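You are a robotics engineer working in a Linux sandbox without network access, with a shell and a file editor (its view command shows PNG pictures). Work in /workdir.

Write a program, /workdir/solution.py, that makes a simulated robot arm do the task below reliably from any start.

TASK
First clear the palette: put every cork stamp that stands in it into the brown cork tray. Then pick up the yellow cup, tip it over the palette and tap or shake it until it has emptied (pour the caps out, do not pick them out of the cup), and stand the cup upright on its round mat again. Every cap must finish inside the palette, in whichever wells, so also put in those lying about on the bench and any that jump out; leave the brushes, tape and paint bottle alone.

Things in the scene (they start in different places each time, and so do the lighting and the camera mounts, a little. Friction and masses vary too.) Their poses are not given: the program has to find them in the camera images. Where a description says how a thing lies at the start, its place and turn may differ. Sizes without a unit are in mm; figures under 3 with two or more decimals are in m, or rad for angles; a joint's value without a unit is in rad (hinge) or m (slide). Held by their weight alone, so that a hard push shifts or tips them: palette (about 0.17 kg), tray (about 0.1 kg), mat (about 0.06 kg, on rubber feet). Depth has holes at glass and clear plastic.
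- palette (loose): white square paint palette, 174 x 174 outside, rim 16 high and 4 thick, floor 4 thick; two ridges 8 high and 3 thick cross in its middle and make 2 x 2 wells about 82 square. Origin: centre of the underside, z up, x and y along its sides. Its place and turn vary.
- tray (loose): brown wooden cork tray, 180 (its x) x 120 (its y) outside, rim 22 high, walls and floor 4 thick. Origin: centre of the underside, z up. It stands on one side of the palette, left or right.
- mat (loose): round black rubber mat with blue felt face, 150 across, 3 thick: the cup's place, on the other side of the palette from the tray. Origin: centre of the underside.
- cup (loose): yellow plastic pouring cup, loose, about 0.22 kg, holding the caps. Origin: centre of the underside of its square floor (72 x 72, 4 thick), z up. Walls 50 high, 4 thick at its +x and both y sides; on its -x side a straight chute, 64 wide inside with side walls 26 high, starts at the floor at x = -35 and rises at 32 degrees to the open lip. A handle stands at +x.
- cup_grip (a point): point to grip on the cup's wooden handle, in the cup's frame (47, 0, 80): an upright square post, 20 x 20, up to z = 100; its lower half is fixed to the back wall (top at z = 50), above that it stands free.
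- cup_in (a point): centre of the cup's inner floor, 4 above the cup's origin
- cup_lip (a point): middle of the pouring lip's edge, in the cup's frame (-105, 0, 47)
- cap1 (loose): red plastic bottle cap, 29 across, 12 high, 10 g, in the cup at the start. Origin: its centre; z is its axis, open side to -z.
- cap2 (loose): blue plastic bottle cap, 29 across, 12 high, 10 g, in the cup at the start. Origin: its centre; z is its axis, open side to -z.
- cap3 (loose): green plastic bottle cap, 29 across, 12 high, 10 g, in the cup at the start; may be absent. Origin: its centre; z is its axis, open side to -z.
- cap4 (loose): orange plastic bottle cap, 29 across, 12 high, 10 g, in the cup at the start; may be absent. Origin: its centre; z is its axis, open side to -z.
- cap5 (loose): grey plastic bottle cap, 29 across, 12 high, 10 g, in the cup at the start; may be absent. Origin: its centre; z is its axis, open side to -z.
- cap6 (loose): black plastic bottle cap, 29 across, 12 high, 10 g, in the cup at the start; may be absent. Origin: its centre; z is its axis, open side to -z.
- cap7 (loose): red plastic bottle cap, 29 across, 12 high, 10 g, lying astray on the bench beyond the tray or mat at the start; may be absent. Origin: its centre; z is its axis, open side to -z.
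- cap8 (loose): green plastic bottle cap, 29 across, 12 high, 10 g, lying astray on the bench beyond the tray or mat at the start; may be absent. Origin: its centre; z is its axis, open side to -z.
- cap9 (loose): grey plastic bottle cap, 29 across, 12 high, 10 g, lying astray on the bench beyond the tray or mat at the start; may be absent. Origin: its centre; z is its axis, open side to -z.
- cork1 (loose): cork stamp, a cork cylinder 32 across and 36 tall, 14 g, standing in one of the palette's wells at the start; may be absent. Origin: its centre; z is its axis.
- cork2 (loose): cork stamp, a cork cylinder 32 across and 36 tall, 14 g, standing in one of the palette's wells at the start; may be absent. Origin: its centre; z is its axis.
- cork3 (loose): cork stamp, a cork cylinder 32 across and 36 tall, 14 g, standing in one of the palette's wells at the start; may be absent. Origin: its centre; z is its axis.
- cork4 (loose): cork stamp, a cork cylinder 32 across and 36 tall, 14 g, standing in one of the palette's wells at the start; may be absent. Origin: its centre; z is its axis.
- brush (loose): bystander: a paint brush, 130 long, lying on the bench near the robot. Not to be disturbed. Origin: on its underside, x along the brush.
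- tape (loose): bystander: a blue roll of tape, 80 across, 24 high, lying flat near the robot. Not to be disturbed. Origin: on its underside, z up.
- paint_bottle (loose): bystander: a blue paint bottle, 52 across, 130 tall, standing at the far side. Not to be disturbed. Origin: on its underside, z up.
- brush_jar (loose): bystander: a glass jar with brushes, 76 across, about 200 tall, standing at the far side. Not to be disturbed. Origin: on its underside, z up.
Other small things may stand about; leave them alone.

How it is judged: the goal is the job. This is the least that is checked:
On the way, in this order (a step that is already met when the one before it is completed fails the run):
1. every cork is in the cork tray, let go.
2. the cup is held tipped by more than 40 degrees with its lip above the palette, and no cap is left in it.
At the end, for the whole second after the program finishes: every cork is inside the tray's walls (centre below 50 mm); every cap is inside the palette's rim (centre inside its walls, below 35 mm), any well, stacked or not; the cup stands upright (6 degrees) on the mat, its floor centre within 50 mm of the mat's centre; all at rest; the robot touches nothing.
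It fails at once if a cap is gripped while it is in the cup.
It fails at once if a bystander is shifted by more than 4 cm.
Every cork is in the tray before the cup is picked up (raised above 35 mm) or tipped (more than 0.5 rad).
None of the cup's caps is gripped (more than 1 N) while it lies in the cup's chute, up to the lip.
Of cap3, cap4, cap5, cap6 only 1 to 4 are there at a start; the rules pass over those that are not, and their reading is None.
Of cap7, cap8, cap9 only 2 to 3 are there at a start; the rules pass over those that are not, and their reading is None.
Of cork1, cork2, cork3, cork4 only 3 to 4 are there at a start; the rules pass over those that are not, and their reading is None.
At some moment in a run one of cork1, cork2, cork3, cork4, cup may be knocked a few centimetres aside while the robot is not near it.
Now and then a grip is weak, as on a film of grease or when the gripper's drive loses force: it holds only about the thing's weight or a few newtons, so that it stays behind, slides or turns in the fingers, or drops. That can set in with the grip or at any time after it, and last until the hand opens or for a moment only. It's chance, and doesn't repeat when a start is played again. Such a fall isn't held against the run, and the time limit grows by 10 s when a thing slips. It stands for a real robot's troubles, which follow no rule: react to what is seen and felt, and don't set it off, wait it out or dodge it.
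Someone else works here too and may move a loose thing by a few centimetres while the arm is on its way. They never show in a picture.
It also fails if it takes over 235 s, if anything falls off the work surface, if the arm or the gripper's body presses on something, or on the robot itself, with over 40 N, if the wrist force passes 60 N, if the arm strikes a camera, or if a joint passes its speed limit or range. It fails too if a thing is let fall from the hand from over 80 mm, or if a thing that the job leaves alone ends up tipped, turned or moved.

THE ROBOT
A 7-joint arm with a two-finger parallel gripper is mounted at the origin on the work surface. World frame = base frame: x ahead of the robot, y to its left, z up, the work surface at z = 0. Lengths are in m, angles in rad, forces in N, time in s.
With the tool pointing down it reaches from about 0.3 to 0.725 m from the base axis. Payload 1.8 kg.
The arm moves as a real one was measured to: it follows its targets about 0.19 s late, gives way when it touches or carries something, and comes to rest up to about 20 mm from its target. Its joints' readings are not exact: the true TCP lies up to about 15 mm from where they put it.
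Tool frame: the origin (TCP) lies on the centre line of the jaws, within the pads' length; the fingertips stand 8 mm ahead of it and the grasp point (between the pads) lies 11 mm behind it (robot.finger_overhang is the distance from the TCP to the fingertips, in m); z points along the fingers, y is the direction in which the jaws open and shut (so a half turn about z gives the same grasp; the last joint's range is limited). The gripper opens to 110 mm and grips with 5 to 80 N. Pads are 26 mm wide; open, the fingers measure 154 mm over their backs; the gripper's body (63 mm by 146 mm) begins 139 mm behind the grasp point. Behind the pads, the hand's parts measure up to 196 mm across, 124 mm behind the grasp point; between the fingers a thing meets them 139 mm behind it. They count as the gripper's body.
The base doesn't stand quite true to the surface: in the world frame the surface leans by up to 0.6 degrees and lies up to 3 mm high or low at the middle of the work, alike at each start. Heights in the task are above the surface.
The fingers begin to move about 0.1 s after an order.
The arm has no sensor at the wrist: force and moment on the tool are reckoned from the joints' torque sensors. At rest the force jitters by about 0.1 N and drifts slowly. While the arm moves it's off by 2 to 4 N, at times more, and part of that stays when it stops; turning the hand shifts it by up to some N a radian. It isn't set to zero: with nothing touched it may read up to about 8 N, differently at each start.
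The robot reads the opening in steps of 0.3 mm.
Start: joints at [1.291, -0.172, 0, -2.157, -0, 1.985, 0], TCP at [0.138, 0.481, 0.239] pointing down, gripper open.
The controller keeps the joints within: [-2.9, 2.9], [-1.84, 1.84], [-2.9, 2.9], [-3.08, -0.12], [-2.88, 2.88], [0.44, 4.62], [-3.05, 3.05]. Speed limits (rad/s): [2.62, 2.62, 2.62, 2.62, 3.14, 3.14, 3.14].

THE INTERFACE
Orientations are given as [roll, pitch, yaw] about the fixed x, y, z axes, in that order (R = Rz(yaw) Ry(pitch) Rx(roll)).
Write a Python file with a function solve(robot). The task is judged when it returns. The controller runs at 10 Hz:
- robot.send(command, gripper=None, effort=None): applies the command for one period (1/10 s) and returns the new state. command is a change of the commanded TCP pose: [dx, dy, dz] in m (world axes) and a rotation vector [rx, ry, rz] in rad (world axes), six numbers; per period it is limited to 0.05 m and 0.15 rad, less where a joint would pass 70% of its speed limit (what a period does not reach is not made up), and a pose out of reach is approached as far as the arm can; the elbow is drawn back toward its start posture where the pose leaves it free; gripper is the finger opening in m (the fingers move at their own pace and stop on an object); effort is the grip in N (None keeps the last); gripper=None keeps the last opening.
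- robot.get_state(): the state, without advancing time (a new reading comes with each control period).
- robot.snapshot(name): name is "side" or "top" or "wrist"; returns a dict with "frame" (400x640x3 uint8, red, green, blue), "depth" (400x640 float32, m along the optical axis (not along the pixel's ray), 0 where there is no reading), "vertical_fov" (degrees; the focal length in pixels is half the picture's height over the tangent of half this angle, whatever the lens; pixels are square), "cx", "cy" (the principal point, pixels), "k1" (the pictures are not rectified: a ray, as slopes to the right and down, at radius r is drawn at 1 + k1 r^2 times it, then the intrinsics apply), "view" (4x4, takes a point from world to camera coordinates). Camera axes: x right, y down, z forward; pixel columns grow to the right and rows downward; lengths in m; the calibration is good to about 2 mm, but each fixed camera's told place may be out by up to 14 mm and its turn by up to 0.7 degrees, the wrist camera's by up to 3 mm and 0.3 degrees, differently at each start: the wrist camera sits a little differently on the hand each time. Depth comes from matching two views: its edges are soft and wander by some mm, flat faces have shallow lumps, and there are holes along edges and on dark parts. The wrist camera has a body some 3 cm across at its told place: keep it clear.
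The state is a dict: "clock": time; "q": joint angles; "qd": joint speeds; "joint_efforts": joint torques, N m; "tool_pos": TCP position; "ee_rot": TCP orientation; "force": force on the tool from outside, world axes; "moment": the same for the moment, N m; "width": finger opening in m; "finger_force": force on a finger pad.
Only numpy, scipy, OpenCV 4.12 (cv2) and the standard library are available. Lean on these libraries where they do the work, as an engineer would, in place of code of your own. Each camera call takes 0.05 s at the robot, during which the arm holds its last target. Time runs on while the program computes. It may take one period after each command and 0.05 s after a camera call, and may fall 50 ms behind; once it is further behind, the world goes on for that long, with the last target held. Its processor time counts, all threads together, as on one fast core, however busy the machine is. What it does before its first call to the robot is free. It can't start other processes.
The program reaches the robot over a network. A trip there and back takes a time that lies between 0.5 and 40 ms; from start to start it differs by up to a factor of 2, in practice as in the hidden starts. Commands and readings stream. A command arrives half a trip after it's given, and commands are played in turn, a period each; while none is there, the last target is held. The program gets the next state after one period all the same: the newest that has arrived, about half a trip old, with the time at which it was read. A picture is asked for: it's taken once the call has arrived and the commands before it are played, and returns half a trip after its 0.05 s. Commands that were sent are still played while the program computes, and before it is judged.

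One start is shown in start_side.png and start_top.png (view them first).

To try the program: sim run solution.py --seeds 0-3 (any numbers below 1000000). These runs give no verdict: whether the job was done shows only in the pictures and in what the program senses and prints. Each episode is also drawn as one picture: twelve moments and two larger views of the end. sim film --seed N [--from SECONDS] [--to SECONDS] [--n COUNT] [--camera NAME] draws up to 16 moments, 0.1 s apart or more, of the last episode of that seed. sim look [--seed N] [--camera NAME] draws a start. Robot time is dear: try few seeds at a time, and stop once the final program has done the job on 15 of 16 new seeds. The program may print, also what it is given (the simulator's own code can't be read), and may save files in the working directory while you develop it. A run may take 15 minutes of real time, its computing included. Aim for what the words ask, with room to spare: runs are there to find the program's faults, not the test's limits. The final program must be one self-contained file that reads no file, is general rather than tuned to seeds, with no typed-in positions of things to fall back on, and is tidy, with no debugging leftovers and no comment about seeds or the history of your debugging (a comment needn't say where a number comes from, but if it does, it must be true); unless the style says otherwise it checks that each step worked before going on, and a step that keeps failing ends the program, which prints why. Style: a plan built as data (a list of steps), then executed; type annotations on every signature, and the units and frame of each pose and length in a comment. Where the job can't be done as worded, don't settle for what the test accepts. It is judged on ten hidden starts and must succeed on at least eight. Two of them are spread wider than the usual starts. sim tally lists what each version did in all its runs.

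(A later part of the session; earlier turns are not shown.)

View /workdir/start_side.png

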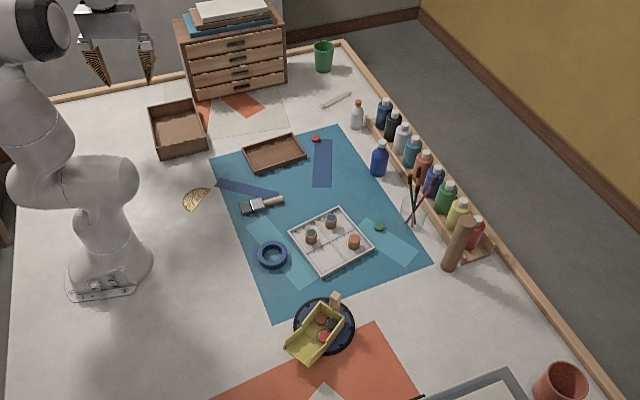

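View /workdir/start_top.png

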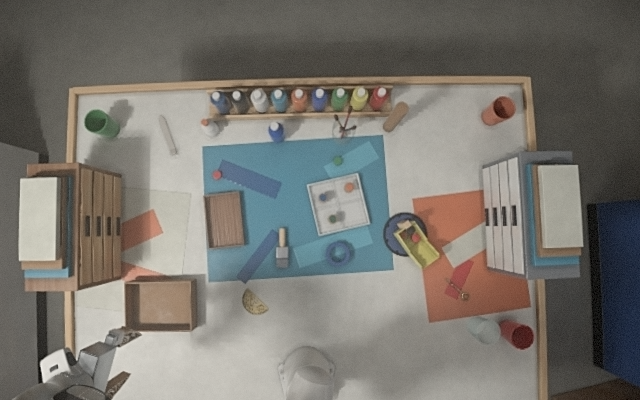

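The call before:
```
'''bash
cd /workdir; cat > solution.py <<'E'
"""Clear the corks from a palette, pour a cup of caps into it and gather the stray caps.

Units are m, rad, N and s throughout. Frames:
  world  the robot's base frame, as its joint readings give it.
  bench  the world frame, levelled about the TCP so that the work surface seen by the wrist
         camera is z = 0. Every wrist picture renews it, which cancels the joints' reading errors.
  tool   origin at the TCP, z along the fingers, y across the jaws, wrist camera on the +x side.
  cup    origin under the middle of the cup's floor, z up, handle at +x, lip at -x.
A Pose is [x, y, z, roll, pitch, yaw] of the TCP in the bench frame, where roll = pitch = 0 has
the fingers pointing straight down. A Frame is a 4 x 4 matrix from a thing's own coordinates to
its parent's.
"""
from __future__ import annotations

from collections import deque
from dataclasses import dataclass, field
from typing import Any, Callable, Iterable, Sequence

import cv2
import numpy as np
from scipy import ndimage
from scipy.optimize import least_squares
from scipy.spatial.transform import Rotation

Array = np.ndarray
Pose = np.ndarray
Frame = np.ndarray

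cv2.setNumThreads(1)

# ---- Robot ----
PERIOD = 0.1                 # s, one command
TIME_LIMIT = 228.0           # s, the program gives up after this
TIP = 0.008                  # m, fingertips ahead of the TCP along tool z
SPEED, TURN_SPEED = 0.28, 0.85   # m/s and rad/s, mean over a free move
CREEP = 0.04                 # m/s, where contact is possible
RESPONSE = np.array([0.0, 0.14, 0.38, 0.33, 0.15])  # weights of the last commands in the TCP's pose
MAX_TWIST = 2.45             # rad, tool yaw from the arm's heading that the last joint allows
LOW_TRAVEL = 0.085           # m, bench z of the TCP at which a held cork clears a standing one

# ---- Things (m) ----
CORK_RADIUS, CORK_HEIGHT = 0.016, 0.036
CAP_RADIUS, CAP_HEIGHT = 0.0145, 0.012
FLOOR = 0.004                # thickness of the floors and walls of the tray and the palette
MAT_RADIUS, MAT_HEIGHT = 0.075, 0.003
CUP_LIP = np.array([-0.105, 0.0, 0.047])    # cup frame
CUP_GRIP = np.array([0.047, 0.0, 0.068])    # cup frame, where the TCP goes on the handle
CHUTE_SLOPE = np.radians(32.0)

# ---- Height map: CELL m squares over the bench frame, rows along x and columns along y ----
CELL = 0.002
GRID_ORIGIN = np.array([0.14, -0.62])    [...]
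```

```text
-- [0.1372 0.4775 0.2353] [0.0198 0.1647 0.0077 0.0489 0.0015 0.0042] 966
[('palette', array([0.533 , 0.4057]), np.float64(1.49), 0.51), ('tray', array([0.5319, 0.3795]), np.float64(3.07), 0.87)]
 corks [(array([0.6198, 0.0247]), 0.039, None), (array([0.5462, 0.0245]), 0.04, None), (array([0.6115, 0.0939]), 0.04, None)]
 caps []
-- [0.4792 0.2673 0.2461] [0.0222 0.1538 0.0038 0.0445 0.0012 0.0055] 5267
[('palette', array([0.5727, 0.044 ]), np.float64(1.53), 0.87), ('tray', array([0.5214, 0.3687]), np.float64(3.07), 0.91)]
 corks [(array([0.5384, 0.0088]), 0.04, None), (array([0.6149, 0.0091]), 0.04, None), (array([0.6072, 0.0785]), 0.04, None)]
 caps [(array([ 0.7221, -0.0808]), 0.011, None), (array([ 0.5668, -0.2684]), 0.011, None), (array([0.6445, 0.2028]), 0.011, None), (array([0.4422, 0.0551]), 0.018, None)]
-- [0.5445 0.0011 0.2465] [0.0208 0.1778 0.0057 0.0479 0.0473 0.0054] 1618
[('palette', array([0.5633, 0.0408]), np.float64(1.52), 0.74), ('tray', array([0.5125, 0.3657]), np.float64(3.08), 0.91)]
 corks [(array([0.5968, 0.0762]), 0.04, None), (array([0.604 , 0.0062]), 0.04, None), (array([0.5291, 0.0073]), 0.04, None)]
 caps [(array([ 0.7113, -0.0837]), 0.012, None), (array([ 0.5584, -0.2734]), 0.011, None), (array([0.6372, 0.1994]), 0.012, None)]
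 cup [ 0.5439 -0.414   0.0056] -0.8126662572140979 0.05793882015362315 True mat None
-- [ 0.4746 -0.2652  0.2465] [0.0173 0.1527 0.0049 0.0512 0.0487 0.0056] 6068
[('palette', array([0.554 , 0.0418]), np.float64(1.53), 0.88), ('tray', array([0.5264, 0.0437]), np.float64(1.54), 0.57)]
 corks [(array([ 0.4726, -0.3549]), 0.044, None), (array([0.5194, 0.0076]), 0.04, None), (array([0.5866, 0.0757]), 0.04, None), (array([0.5954, 0.007 ]), 0.04, None)]
 caps [(array([ 0.5476, -0.2728]), 0.012, None), (array([0.6265, 0.1996]), 0.012, None), (array([ 0.7026, -0.0848]), 0.011, None), (array([0.4257, 0.0515]), 0.018, None)]
 cup [ 0.5295 -0.4145  0.0041] -0.8232401843370885 0.02603011826000219 True mat [ 0.514 -0.424]
-- [0.5409 0.0003 0.1381] [0.0195 0.1695 0.0049 0.0488 0.0542 0.0048] 1215
[('palette', array([0.5637, 0.0418]), np.float64(1.53), 0.77), ('tray', array([0.5909, 0.0406]), np.float64(1.54), 0.47)]
 corks [(array([0.5298, 0.0077]), 0.04, None), (array([0.5974, 0.078 ]), 0.04, None), (array([0.6056, 0.0066]), 0.04, None), (array([ 0.8517, -0.1864]), 0.035, 1.575299665906991)]
 caps [(array([0.6364, 0.2008]), 0.012, None), (array([ 0.56  , -0.2728]), 0.012, None), (array([ 0.7131, -0.0824]), 0.012, None)]
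 cup [ 0.5456 -0.409   0.0048] -0.8195529590277693 0.11678095811405391 True mat None
-- [0.4962 0.301  0.1574] [0.019  0.1674 0.005  0.0489 0.0018 0.0048] 3011
[('palette', array([0.5255, 0.3941]), np.float64(1.51), 0.4), ('tray', array([0.5244, 0.3681]), np.float64(3.08), 0.91)]
 corks [(array([0.8524, 0.2292]), 0.034, 1.597018133994543), (array([0.8531, 0.2015]), 0.034, 1.5913797867887565), (array([0.8538, 0.097 ]), 0.035, 1.572204967764037), (array([0.8538, 0.1514]), 0.034, 1.58559064693878)]
 caps [(array([0.648 , 0.2039]), 0.012, None)]
-- [ 0.4954 -0.296   0.1572] [0.0186 0.1586 0.0031 0.0108 0.0494 0.0049] 2930
[]
 corks [(array([ 0.4738, -0.3517]), 0.043, None)]
 caps [(array([ 0.5476, -0.2702]), 0.012, None), (array([ 0.5146, -0.0363]), 0.014, -3.044888749120359), (array([ 0.4972, -0.0364]), 0.014, 3.099848153182192)]
 cup [ 0.5288 -0.4118  0.0041] -0.8301134083509903 0.01733050346643125 True mat [ 0.516 -0.42 ]
-- [ 0.2955 -0.135   0.0996] [0.0179 0.1657 0.0031 0.0457 0.001  0.0035] 0
[('palette', array([0.5566, 0.0503]), np.float64(1.53), 0.39), ('tray', array([0.5297, 0.0534]), np.float64(1.54), 0.47)]
 corks [(array([0.5237, 0.0162]), 0.04, None)]
 caps []
-- [0.4191 0.2487 0.2957] [0.016  0.171  0.0064 0.0502 0.0405 0.005 ] 5232
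[('palette', array([0.6706, 0.0578]), np.float64(1.35), 0.68), ('tray', array([ 0.4296, -0.2631]), np.float64(0.13), 0.79)]
 corks [(array([0.4184, 0.3226]), 0.043, None), (array([0.6348, 0.1131]), 0.039, None), (array([ 0.6991, -0.0005]), 0.039, None), (array([0.7214, 0.0959]), 0.04, None), (array([0.616 , 0.0164]), 0.039, None), (array([0.4848, 0.3443]), 0.035, None)]
 caps [(array([0.5476, 0.2564]), 0.011, None), (array([ 0.5761, -0.2459]), 0.011, None), (array([0.3997, 0.1106]), 0.019, None)]
 cup [0.4826 0.3685 0.0055] 0.6301871080485139 0.06778035827308511 True mat [0.5   0.368]
-- [ 0.4521 -0.0005  0.2989] [0.018  0.173  0.0056 0.05   0.0545 0.0065] 597
[('palette', array([ 0.4249, -0.2922]), np.float64(0.13), 0.47), ('tray', array([ 0.4215, -0.2661]), np.float64(0.13), 0.93)]
 corks [(array([0.6278, 0.1109]), 0.04, None), (array([ 0.6913, -0.0026]), 0.04, None), (array([0.6074, 0.0149]), 0.04, None), (array([0.4755, 0.3376]), 0.045, None)]
 caps [(array([0.5402, 0.2531]), 0.012, None), (array([ 0.567 , -0.2488]), 0.012, None)]
 cup [0.4781 0.3619 0.0056] 0.6301901300023945 0.08861734860026584 True mat [0.492 0.364]
-- [ 0.4119 -0.2451  0.2965] [0.0182 0.1681 0.0043 0.0494 0.0013 0.0046] 5994
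[('palette', array([0.6536, 0.0541]), np.float64(1.35), 0.44), ('tray', array([ 0.4118, -0.2648]), np.float64(0.14), 0.85)]
 corks [(array([0.5976, 0.0157]), 0.04, None), (array([0.6184, 0.1096]), 0.039, None)]
 caps [(array([ 0.5588, -0.251 ]), 0.012, None), (array([0.5298, 0.2513]), 0.012, None)]
```

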